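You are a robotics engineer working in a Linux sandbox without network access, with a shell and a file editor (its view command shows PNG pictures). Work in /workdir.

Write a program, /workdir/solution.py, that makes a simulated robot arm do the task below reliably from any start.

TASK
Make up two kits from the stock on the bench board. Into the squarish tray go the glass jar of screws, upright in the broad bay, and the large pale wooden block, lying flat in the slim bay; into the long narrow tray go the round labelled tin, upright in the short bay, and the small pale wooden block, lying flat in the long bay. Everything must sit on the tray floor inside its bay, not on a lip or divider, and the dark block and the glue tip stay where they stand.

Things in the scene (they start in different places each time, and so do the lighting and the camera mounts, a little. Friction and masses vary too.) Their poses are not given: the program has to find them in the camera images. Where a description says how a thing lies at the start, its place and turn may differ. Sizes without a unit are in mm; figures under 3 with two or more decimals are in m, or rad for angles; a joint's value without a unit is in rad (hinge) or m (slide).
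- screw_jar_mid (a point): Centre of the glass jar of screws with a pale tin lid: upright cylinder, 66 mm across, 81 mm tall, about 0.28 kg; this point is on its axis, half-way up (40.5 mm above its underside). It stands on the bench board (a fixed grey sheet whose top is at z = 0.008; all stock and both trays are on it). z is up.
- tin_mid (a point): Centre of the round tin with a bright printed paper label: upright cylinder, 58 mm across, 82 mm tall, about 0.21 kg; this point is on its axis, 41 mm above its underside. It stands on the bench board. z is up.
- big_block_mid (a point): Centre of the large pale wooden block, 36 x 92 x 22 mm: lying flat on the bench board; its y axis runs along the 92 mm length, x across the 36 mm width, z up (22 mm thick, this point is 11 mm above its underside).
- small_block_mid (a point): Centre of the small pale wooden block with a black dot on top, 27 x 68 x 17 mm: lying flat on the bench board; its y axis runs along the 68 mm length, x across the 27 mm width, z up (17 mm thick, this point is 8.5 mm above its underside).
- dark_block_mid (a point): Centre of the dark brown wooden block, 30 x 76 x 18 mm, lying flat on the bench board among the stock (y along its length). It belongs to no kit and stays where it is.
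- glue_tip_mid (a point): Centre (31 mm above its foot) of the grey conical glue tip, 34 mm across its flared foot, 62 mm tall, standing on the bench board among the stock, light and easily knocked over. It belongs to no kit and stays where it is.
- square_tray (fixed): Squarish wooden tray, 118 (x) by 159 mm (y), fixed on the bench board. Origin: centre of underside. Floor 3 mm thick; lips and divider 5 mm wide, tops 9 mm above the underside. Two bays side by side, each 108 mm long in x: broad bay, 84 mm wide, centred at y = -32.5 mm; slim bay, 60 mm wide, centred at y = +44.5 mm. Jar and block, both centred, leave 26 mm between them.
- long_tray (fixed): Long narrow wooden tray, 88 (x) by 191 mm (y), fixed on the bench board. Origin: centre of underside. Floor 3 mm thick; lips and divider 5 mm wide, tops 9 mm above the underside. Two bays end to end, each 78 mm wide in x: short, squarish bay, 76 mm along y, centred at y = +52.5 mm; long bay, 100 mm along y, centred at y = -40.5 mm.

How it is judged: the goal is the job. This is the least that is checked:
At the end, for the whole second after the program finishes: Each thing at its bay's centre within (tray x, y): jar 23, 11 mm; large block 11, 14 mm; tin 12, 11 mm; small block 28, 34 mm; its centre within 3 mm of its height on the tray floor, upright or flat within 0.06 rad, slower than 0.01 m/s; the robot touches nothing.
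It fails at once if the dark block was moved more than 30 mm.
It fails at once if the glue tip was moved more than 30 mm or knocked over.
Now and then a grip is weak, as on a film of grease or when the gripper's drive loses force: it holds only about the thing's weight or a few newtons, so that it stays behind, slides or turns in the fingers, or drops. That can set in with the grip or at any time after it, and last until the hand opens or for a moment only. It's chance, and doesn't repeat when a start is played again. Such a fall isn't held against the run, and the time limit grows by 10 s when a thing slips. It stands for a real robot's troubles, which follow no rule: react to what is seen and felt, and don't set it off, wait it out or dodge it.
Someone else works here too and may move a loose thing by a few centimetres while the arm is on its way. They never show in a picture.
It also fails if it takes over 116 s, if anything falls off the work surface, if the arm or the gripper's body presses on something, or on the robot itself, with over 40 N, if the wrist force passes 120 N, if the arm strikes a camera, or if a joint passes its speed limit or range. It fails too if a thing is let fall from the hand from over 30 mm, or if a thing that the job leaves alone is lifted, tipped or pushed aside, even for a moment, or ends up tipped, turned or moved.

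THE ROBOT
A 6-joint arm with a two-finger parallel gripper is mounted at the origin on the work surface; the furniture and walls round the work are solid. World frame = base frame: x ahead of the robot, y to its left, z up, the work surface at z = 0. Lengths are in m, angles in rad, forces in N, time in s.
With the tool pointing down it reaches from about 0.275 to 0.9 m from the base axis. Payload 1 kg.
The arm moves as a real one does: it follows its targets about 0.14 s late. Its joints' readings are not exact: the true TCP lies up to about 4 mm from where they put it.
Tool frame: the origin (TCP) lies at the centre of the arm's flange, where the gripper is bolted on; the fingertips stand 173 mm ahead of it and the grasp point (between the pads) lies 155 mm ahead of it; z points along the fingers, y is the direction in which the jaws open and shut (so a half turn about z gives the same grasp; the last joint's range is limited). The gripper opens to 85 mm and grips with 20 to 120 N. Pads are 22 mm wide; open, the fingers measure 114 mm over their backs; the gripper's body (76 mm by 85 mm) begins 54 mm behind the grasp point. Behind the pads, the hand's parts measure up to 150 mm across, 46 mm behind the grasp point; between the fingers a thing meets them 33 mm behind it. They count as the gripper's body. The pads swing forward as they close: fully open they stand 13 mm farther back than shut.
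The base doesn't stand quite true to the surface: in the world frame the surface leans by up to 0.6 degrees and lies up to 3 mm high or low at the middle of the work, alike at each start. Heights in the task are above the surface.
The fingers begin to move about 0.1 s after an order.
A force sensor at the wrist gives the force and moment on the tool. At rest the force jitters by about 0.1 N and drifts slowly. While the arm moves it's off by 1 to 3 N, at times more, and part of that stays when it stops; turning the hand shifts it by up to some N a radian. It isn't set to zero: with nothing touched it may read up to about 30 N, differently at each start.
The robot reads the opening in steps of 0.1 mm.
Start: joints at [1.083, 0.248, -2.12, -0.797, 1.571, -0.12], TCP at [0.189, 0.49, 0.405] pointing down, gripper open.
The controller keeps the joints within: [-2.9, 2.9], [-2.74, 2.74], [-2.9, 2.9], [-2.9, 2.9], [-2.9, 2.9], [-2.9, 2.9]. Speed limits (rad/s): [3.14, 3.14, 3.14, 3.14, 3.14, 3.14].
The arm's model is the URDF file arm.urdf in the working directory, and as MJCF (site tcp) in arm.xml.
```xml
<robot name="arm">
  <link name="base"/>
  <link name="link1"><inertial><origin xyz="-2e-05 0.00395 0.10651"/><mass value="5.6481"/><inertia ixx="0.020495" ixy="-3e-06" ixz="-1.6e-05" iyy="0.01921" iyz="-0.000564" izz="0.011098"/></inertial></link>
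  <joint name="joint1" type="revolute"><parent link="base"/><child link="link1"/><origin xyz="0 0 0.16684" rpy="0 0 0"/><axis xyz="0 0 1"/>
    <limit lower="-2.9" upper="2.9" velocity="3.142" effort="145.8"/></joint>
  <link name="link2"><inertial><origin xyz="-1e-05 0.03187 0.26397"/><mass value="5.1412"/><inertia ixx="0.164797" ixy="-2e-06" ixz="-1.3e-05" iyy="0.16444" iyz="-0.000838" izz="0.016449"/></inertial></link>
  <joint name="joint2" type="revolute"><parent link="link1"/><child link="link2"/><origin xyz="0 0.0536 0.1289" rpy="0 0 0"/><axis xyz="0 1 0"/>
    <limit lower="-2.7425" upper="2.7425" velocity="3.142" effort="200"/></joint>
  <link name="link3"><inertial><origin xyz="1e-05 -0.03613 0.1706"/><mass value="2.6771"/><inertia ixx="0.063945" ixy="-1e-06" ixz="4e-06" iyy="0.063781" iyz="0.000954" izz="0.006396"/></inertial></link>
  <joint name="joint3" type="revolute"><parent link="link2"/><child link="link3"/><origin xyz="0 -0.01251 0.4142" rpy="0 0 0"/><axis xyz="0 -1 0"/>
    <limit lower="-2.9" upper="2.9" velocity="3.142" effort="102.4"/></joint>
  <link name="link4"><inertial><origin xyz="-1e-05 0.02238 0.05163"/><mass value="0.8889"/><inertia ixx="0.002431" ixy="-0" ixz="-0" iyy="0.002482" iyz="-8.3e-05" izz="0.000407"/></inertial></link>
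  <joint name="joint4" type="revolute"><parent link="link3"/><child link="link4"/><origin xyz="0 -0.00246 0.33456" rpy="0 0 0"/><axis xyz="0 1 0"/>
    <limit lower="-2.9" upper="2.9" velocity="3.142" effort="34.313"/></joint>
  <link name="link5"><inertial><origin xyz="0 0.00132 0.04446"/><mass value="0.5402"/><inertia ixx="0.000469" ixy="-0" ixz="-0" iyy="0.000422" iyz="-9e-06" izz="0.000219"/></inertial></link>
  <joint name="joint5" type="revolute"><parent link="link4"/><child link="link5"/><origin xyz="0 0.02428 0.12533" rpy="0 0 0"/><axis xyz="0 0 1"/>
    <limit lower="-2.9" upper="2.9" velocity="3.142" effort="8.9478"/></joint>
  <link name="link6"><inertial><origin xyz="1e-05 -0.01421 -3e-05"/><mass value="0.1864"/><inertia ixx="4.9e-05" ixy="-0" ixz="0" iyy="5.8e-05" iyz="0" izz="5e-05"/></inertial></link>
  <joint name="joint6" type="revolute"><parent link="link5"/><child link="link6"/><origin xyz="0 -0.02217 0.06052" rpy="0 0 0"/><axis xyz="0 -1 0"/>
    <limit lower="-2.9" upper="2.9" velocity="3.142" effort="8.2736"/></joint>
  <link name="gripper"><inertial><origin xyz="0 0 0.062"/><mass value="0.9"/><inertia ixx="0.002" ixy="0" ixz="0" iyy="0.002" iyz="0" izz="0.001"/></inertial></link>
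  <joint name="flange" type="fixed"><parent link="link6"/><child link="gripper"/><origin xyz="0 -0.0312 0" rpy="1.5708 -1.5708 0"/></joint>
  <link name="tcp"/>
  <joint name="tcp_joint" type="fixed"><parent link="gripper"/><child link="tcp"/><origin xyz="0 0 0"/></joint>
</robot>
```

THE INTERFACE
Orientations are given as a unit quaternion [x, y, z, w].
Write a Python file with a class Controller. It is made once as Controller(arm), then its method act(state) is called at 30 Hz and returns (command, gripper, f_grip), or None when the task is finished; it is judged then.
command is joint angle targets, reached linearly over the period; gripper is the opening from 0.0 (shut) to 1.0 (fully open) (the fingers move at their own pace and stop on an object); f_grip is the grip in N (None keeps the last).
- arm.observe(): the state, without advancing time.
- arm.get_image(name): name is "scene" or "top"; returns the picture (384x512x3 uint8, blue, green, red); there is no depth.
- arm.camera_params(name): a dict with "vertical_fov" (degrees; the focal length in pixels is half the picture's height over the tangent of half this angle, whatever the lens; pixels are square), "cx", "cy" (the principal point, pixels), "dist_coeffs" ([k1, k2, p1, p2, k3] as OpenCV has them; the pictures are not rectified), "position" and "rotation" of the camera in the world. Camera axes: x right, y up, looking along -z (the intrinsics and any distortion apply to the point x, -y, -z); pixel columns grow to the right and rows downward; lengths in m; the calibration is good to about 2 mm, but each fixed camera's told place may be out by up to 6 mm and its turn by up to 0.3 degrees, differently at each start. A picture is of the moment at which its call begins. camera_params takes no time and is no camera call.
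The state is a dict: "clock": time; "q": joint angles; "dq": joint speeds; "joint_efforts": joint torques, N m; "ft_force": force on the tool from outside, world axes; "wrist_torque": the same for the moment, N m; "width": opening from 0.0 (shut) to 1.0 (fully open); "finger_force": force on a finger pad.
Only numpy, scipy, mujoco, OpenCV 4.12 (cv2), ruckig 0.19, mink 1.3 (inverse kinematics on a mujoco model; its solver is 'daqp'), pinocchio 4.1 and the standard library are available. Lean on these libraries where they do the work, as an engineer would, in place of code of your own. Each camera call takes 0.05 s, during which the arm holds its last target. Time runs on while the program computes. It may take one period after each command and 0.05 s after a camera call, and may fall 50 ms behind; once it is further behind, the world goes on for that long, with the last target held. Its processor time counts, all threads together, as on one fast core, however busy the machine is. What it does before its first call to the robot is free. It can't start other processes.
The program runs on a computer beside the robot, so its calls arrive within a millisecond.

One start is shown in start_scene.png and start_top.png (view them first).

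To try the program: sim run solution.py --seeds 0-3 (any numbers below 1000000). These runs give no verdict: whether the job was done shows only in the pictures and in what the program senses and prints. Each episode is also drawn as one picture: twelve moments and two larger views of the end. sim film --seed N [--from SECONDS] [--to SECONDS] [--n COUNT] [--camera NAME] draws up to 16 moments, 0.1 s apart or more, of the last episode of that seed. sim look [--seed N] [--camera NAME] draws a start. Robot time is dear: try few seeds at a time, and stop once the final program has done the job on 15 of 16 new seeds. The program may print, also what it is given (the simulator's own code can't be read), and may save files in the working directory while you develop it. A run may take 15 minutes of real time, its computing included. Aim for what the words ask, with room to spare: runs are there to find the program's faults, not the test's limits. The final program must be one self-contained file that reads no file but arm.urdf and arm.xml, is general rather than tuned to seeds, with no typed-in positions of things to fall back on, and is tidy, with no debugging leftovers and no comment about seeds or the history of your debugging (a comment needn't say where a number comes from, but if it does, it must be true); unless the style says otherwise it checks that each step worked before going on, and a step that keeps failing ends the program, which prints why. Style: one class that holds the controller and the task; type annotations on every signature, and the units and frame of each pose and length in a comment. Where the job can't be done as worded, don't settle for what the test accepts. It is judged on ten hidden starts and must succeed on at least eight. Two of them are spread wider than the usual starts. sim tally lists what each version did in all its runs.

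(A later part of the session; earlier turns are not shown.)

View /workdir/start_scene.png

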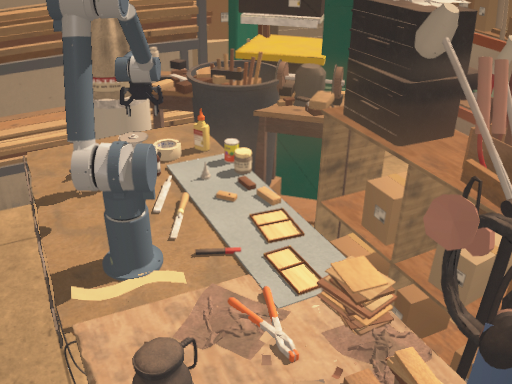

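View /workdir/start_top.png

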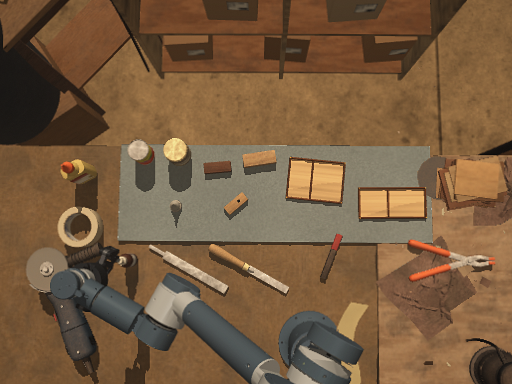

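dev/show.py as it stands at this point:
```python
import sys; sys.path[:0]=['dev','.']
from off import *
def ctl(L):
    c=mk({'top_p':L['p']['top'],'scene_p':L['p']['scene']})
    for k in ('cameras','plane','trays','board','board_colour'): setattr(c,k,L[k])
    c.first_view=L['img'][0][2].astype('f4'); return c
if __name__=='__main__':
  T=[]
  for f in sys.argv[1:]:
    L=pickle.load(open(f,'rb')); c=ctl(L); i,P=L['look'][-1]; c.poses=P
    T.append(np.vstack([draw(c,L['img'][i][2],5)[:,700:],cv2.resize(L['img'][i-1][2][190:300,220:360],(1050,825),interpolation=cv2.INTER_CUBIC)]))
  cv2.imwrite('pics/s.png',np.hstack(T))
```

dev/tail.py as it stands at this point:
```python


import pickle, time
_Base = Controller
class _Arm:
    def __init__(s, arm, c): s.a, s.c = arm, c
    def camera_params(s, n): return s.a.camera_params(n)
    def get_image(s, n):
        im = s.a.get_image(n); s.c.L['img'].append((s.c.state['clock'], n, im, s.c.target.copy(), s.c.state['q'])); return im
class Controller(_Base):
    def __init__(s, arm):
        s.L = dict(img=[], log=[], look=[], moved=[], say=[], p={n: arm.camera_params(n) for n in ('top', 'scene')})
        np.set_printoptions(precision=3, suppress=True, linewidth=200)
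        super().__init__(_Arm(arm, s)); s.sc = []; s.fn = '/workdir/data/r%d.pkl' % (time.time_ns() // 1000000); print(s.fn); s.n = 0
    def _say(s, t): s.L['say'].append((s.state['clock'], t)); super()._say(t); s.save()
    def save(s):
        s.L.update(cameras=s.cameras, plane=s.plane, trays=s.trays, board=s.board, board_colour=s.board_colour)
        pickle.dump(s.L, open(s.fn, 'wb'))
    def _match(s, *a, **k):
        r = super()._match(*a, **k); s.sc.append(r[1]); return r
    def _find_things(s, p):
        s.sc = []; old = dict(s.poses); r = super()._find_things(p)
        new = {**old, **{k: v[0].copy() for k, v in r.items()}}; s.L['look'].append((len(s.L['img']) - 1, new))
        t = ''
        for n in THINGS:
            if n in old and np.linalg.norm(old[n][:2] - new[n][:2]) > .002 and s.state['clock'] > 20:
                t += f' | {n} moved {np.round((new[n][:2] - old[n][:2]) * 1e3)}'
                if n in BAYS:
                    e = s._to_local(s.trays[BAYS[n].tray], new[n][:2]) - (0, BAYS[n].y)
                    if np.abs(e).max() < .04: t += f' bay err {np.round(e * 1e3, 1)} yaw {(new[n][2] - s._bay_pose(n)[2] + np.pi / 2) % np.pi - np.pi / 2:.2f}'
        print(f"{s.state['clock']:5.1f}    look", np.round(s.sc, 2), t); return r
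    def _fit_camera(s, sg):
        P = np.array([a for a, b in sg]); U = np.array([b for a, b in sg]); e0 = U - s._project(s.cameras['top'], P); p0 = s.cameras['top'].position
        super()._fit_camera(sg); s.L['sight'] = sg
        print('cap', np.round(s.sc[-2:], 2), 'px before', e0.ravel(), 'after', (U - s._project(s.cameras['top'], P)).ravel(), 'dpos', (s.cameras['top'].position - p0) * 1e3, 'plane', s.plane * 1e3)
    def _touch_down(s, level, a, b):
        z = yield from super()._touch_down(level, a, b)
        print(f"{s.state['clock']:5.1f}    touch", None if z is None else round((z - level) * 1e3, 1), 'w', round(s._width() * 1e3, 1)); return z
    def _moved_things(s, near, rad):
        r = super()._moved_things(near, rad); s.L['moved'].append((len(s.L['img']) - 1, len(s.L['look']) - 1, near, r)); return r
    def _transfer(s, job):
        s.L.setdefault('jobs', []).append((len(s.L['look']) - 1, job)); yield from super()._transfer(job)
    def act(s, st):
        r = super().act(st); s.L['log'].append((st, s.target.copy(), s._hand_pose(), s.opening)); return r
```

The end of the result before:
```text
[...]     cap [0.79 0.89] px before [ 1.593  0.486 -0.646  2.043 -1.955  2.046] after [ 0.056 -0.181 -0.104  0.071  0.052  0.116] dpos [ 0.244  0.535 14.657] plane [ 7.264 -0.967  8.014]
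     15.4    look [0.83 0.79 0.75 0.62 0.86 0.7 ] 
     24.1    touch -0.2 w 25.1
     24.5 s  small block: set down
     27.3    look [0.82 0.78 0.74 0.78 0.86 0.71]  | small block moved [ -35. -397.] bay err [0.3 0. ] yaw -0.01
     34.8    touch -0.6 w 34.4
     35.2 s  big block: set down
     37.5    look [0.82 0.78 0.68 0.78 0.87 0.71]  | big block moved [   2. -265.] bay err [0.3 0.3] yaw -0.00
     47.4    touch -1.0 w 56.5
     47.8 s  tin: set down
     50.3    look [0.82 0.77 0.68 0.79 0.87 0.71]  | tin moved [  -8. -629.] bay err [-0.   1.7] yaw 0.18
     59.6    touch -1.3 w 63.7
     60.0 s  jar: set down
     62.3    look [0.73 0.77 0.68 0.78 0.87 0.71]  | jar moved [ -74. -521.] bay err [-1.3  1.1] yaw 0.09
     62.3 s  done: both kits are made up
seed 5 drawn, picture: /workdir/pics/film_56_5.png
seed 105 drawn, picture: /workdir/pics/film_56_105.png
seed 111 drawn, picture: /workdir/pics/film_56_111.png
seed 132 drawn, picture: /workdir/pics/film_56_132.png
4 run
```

```bash
cd /workdir; sed -i "s|'/workdir/data/r%d.pkl' % (time.time_ns() // 1000000)|'/workdir/data/r%d.pkl' % (time.time_ns() // 1000)|" dev/tail.py; python - <<'E'
import pickle,numpy as np,cv2,sys
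sys.path[:0]=['dev','.']
from show import *
np.set_printoptions(precision=1,suppress=True,linewidth=200)
L=pickle.load(open('/workdir/data/r1799217181601.pkl','rb')); print(L['say'])
E
python dev/show.py data/r1799217181601.pkl data/r1799217181586.pkl; sim film --seed 105 --from 28.5 --to 41 --n 16
```

View /workdir/pics/s.png

```text
[(23.2333, 'small block: set down'), (30.05, 'big block: it stayed behind'), (40.6083, 'big block: it landed +13 mm off the height expected'), (51.8833, 'tin: set down'), (64.4667, 'jar: set down'), (67.0, 'done: both kits are made up')]
picture: /workdir/pics/part_1_105.png
```

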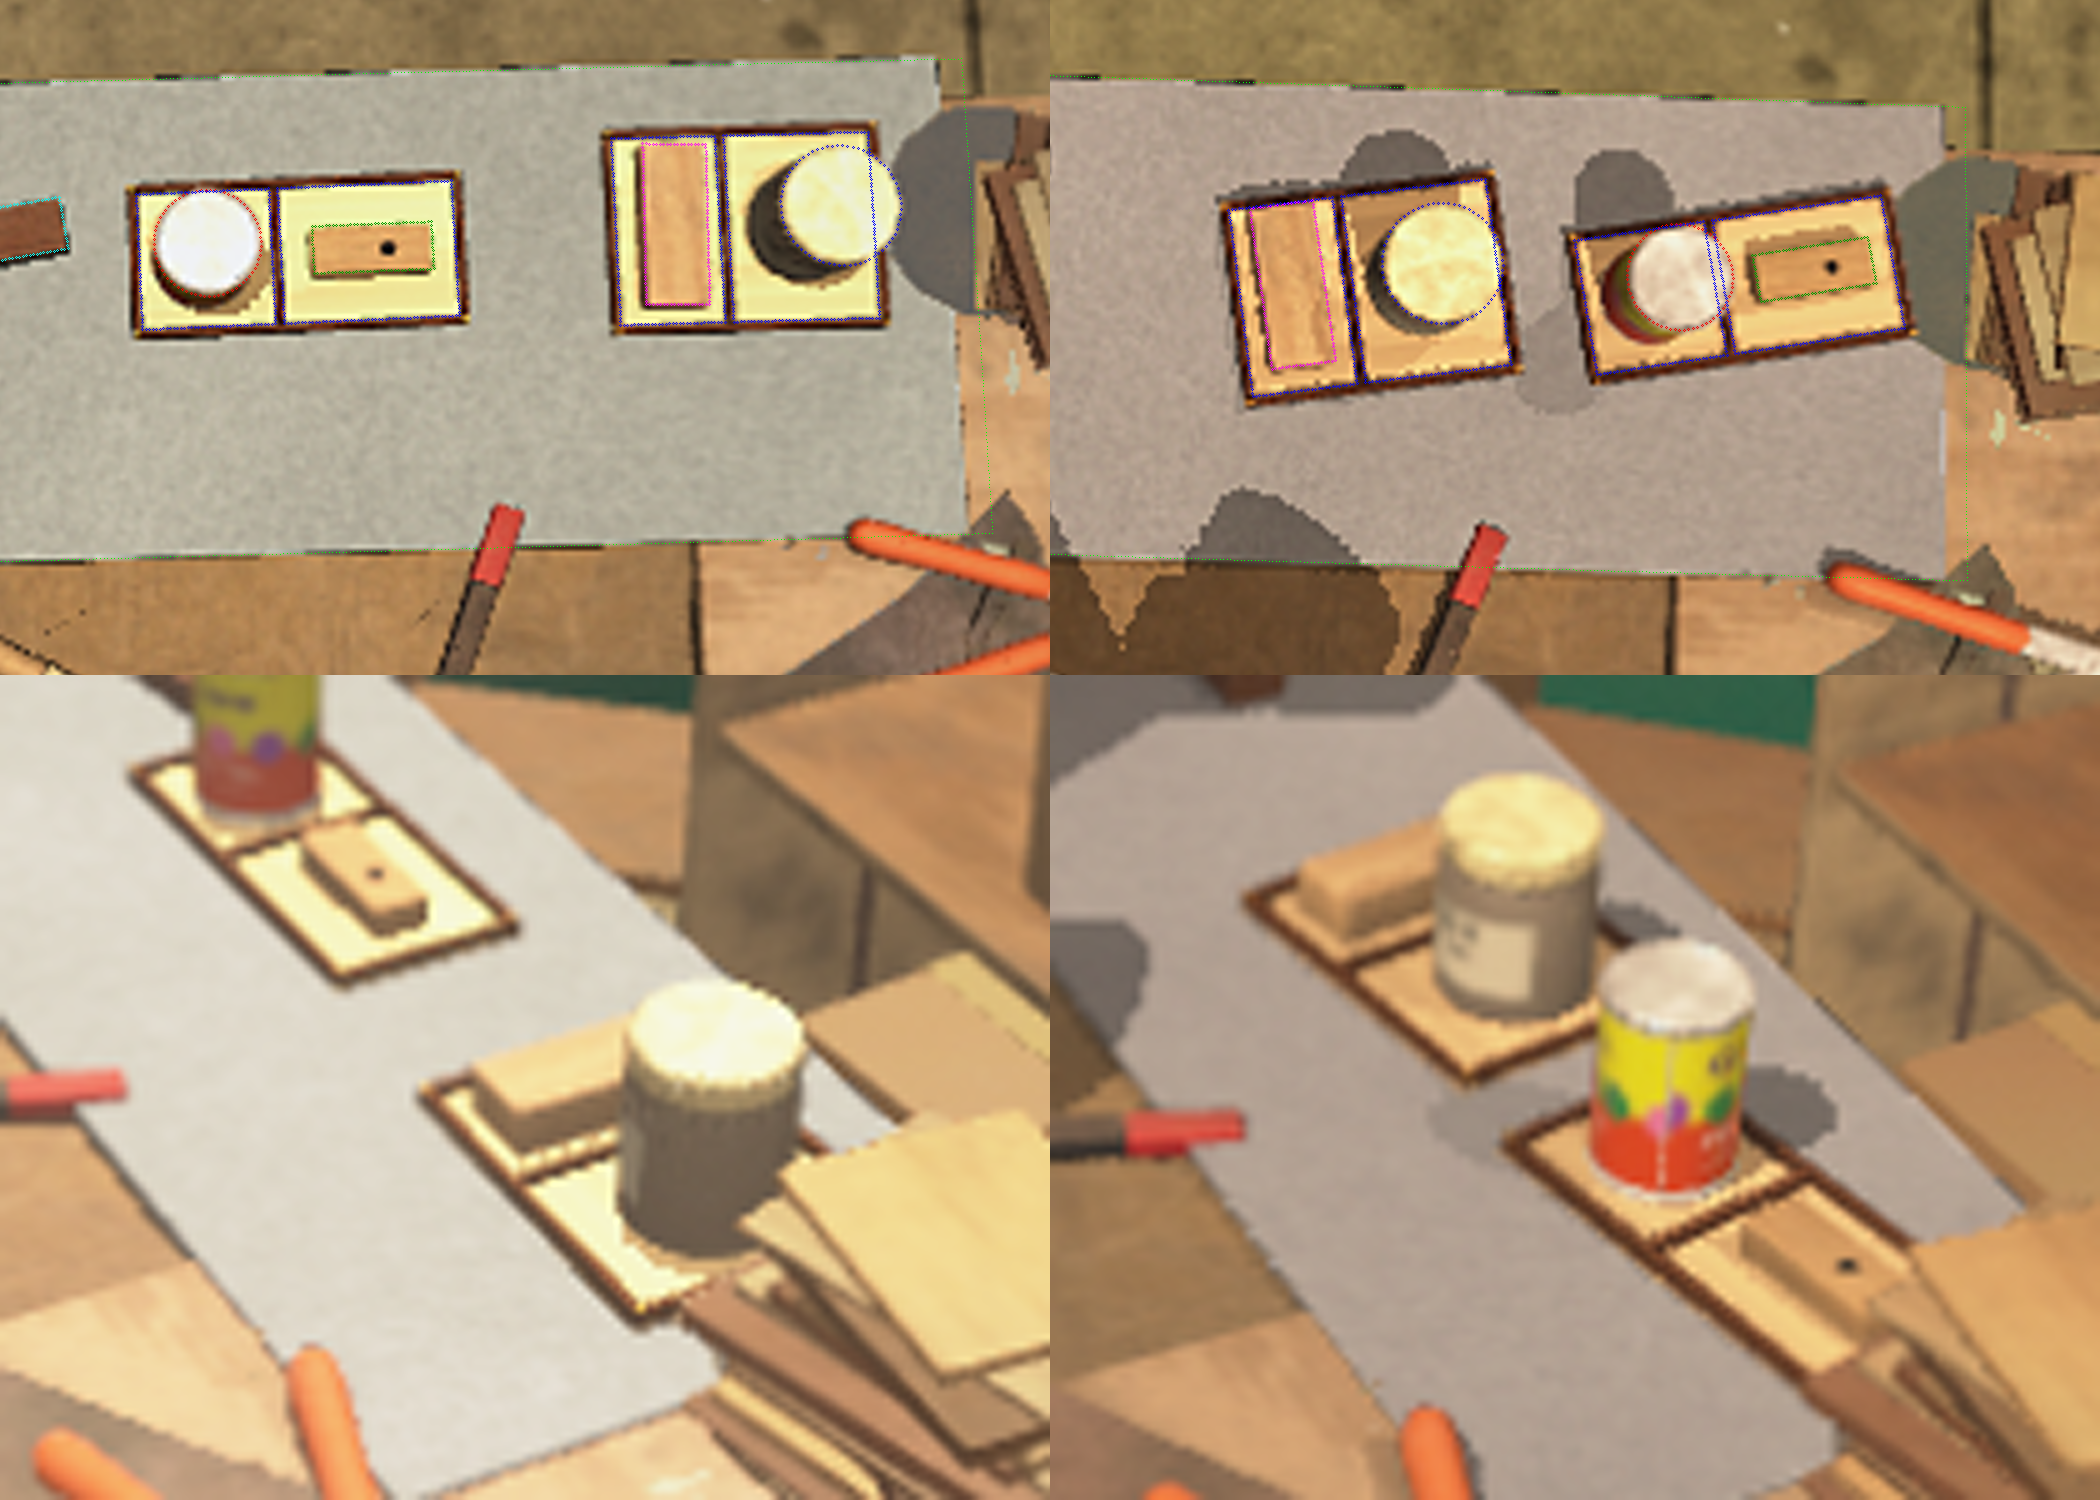

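```bash
cd /workdir; python - <<'E'
import pickle,numpy as np,cv2,sys
sys.path[:0]=['dev','.']
from show import *
np.set_printoptions(precision=1,suppress=True,linewidth=200)
L=pickle.load(open('/workdir/data/r1799217181601.pkl','rb'))
for i,j in L['jobs']: print(j.name,j.pick*1e3,j.place*1e3,j.grip,L['look'][i][1][j.name]*1e3)
for k,(st,t,h,o) in enumerate(L['log']):
    if (28.8<st['clock']<30.1 and k%2==0) or (34.6<st['clock']<40.6 and k%5==0): print('%.2f'%st['clock'],h[:3]*1e3,st['ft_force'],round(st['width']*85,1),round(st['finger_force'],1))
print([(L['img'][a][0],r) for a,b,c,r in L['moved']][:2], L['moved'][0][2]*1e3, L['look'][0][1]['jar']*1e3)
L=pickle.load(open('/workdir/data/r1799217181586.pkl','rb')); c=ctl(L); T=[]
for k in (2,-1):
    i,P=L['look'][k]; r=[]
    for n in S.BAYS:
        p=P[n]; area=p[:2]+np.array([[-.06],[.06]]); v=c._rectify(L['img'][i][2],area,S.THINGS[n].tall+c._rest_height(p)); o=cv2.resize(v,None,fx=7,fy=7,interpolation=cv2.INTER_CUBIC)
        for u in ((c._to_world(p,c._outline(S.FACES[n].size,S.THINGS[n].round)[0])-area[0])/.002+.5)*7: cv2.circle(o,(int(u[1]),int(u[0])),1,(0,0,255),-1)
        r.append(o)
    T.append(np.hstack(r))
cv2.imwrite('pics/s.png',np.vstack(T))
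E
```

View /workdir/pics/s.png

View /workdir/pics/film_56_111.png

```text
small block [  392.3   241.9 -2969.6] [  444.4    -7.9 -3124.1] 0.0085 [392.3 241.9 171.9]
big block [  392.4   387.4 -2883.2] [  422.1  -180.5 -1569.7] 0.0095 [400.2 358.  258.3]
big block [  392.7   387.3 -2894. ] [  422.1  -180.5 -1569.7] 0.0095 [400.2 357.9 247.6]
tin [330.3 315.5   0. ] [442.8  85.1  17.5] 0.054 [330.3 315.5   0. ]
jar [516.2 509.2   0. ] [ 452.5 -257.5    1.1] 0.053 [516.2 509.2   0. ]
28.82 [392.2 387.2  37.3] [ 6.8 -0.4  9.1] 46.0 0.0
28.88 [392.4 387.3  37.4] [ 6.6 -0.2  9.3] 46.0 0.0
28.95 [392.4 387.4  37.5] [ 6.6 -0.5  9.1] 42.5 0.0
29.02 [392.9 387.7  38.1] [ 7.1 -0.1 11.1] 34.4 52.6
29.08 [392.9 387.8  37.9] [ 6.4 -0.1 12. ] 34.4 52.7
29.15 [392.9 387.7  37.9] [ 6.2 -0.7 11.6] 34.4 52.6
29.22 [393.  387.7  37.9] [ 6.5 -0.2 10.7] 34.4 52.3
29.28 [392.8 387.6  37.7] [ 6.7 -0.1  9.8] 35.6 11.9
29.35 [392.7 387.6  37.6] [ 6.5 -0.5  9.3] 35.8 1.7
29.42 [392.6 387.4  37.6] [7.2 0.2 8.2] 35.8 1.4
29.48 [392.2 387.   40.4] [ 6.3 -0.6  8.1] 35.8 1.1
29.55 [393.2 388.   48.1] [6.8 0.7 9.9] 35.8 0.5
29.62 [393.6 388.2  56.6] [6.8 0.  9.6] 29.4 0.0
29.68 [393.7 388.4  64.6] [ 6.7 -0.5  9.3] 18.8 0.0
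29.75 [394.  388.6  71.4] [ 7.  -0.2  9.7] 8.1 0.0
29.82 [393.8 388.5  75. ] [ 7.1  0.  10. ] 0.2 0.0
29.88 [393.1 387.9  75.7] [ 6.6 -0.3  9.7] 0.0 0.0
29.95 [392.6 387.5  75.5] [ 6.5 -0.1  9.2] 0.0 0.0
30.02 [392.4 387.3  75.4] [ 6.8 -0.1  9.1] 0.0 0.0
30.08 [392.3 387.3  75.4] [ 6.7 -0.1  9.4] 0.0 0.0
34.71 [391.9 386.6  38.5] [ 6.5 -0.2  8.8] 46.0 0.0
34.88 [392.5 387.1  37.3] [ 6.7 -0.5  9.2] 46.0 0.0
35.04 [392.8 387.3  37.5] [ 6.4 -0.3  9.1] 37.7 0.0
35.21 [393.2 387.6  37.9] [ 6.6 -0.7 11.4] 34.4 52.7
35.38 [393.2 387.6  37.9] [ 6.8 -0.5 11. ] 34.4 52.6
35.54 [392.1 386.8  40.1] [ 6.2 -1.7  6.8] 34.4 52.4
35.71 [393.8 388.2  60.5] [ 7.  -0.   7.8] 34.4 52.4
35.88 [394.1 388.4  74.9] [6.4 0.  9.3] 35.7 4.3
36.04 [392.7 387.3  75.3] [6.5 0.1 8.4] 34.3 55.0
36.21 [392.6 387.2  75.4] [ 6.9 -0.4  8.5] 34.3 55.0
36.38 [394.  384.7  75.4] [6.4 0.6 8.5] 34.3 55.0
36.54 [402.  370.5  74.8] [6.7 0.7 8.2] 34.3 55.0
36.71 [415.6 342.2  74.9] [6.8 0.3 8.9] 34.3 55.0
36.88 [421.5 305.6  74.7] [ 8.5 -0.9  8.8] 34.3 55.0
37.04 [414.  272.4  74.5] [8.3 0.3 9. ] 34.3 55.0
37.21 [398.4 244.2  74.4] [ 8.2 -0.1 10. ] 34.3 55.0
37.38 [380.5 218.   74.9] [ 8.6 -0.1  7.4] 34.3 55.0
37.54 [363.8 191.3  76.2] [8.8 1.1 8.3] 34.3 55.0
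37.71 [349.  161.6  75.8] [ 6.9 -0.3  8.3] 34.3 55.0
37.88 [338.6 128.5  75.2] [8.4 1.  9.9] 34.3 55.0
38.04 [333.9  92.1  74.6] [6.  2.2 9.2] 34.3 55.0
38.21 [335.1  53.6  74.1] [7.6 1.3 8.9] 34.3 55.0
38.38 [339.8  14.4  73.5] [7.  1.9 7.8] 34.3 55.0
38.54 [350.3 -24.7  72.9] [ 8.1  1.3 10. ] 34.3 55.0
38.71 [364.2 -63.3  72.5] [9.  2.  9.5] 34.3 55.0
38.88 [ 380.4 -101.1   72.1] [8.  0.6 7.9] 34.3 55.0
39.04 [ 398.2 -137.4   71.7] [7.7 2.8 9.6] 34.3 55.0
39.21 [ 412.5 -164.9   71.5] [7.7 1.2 8.2] 34.3 55.0
39.38 [ 419.8 -177.9   71.1] [8.  1.5 8.5] 34.3 55.0
39.54 [ 421.6 -180.2   71.1] [8.1 2.  8.6] 34.3 55.0
39.71 [ 421.6 -180.1   65.4] [8.5 1.8 9.3] 34.3 55.0
39.88 [ 421.8 -180.3   57.5] [7.8 1.9 8.5] 34.3 55.0
40.04 [ 422.1 -180.5   50.1] [ 6.9  2.1 11. ] 34.3 55.3
40.21 [ 423.8 -181.4   48.3] [ 6.3  2.6 16. ] 34.3 55.7
40.38 [ 422.3 -181.    47.8] [7.7 2.7 8.5] 42.5 0.0
40.54 [ 422.6 -181.    48.6] [8.  1.8 8.8] 52.0 0.0
[(2.1833, []), (16.9333, [])] [385. 481.] [520.1 484.6   0. ]
```

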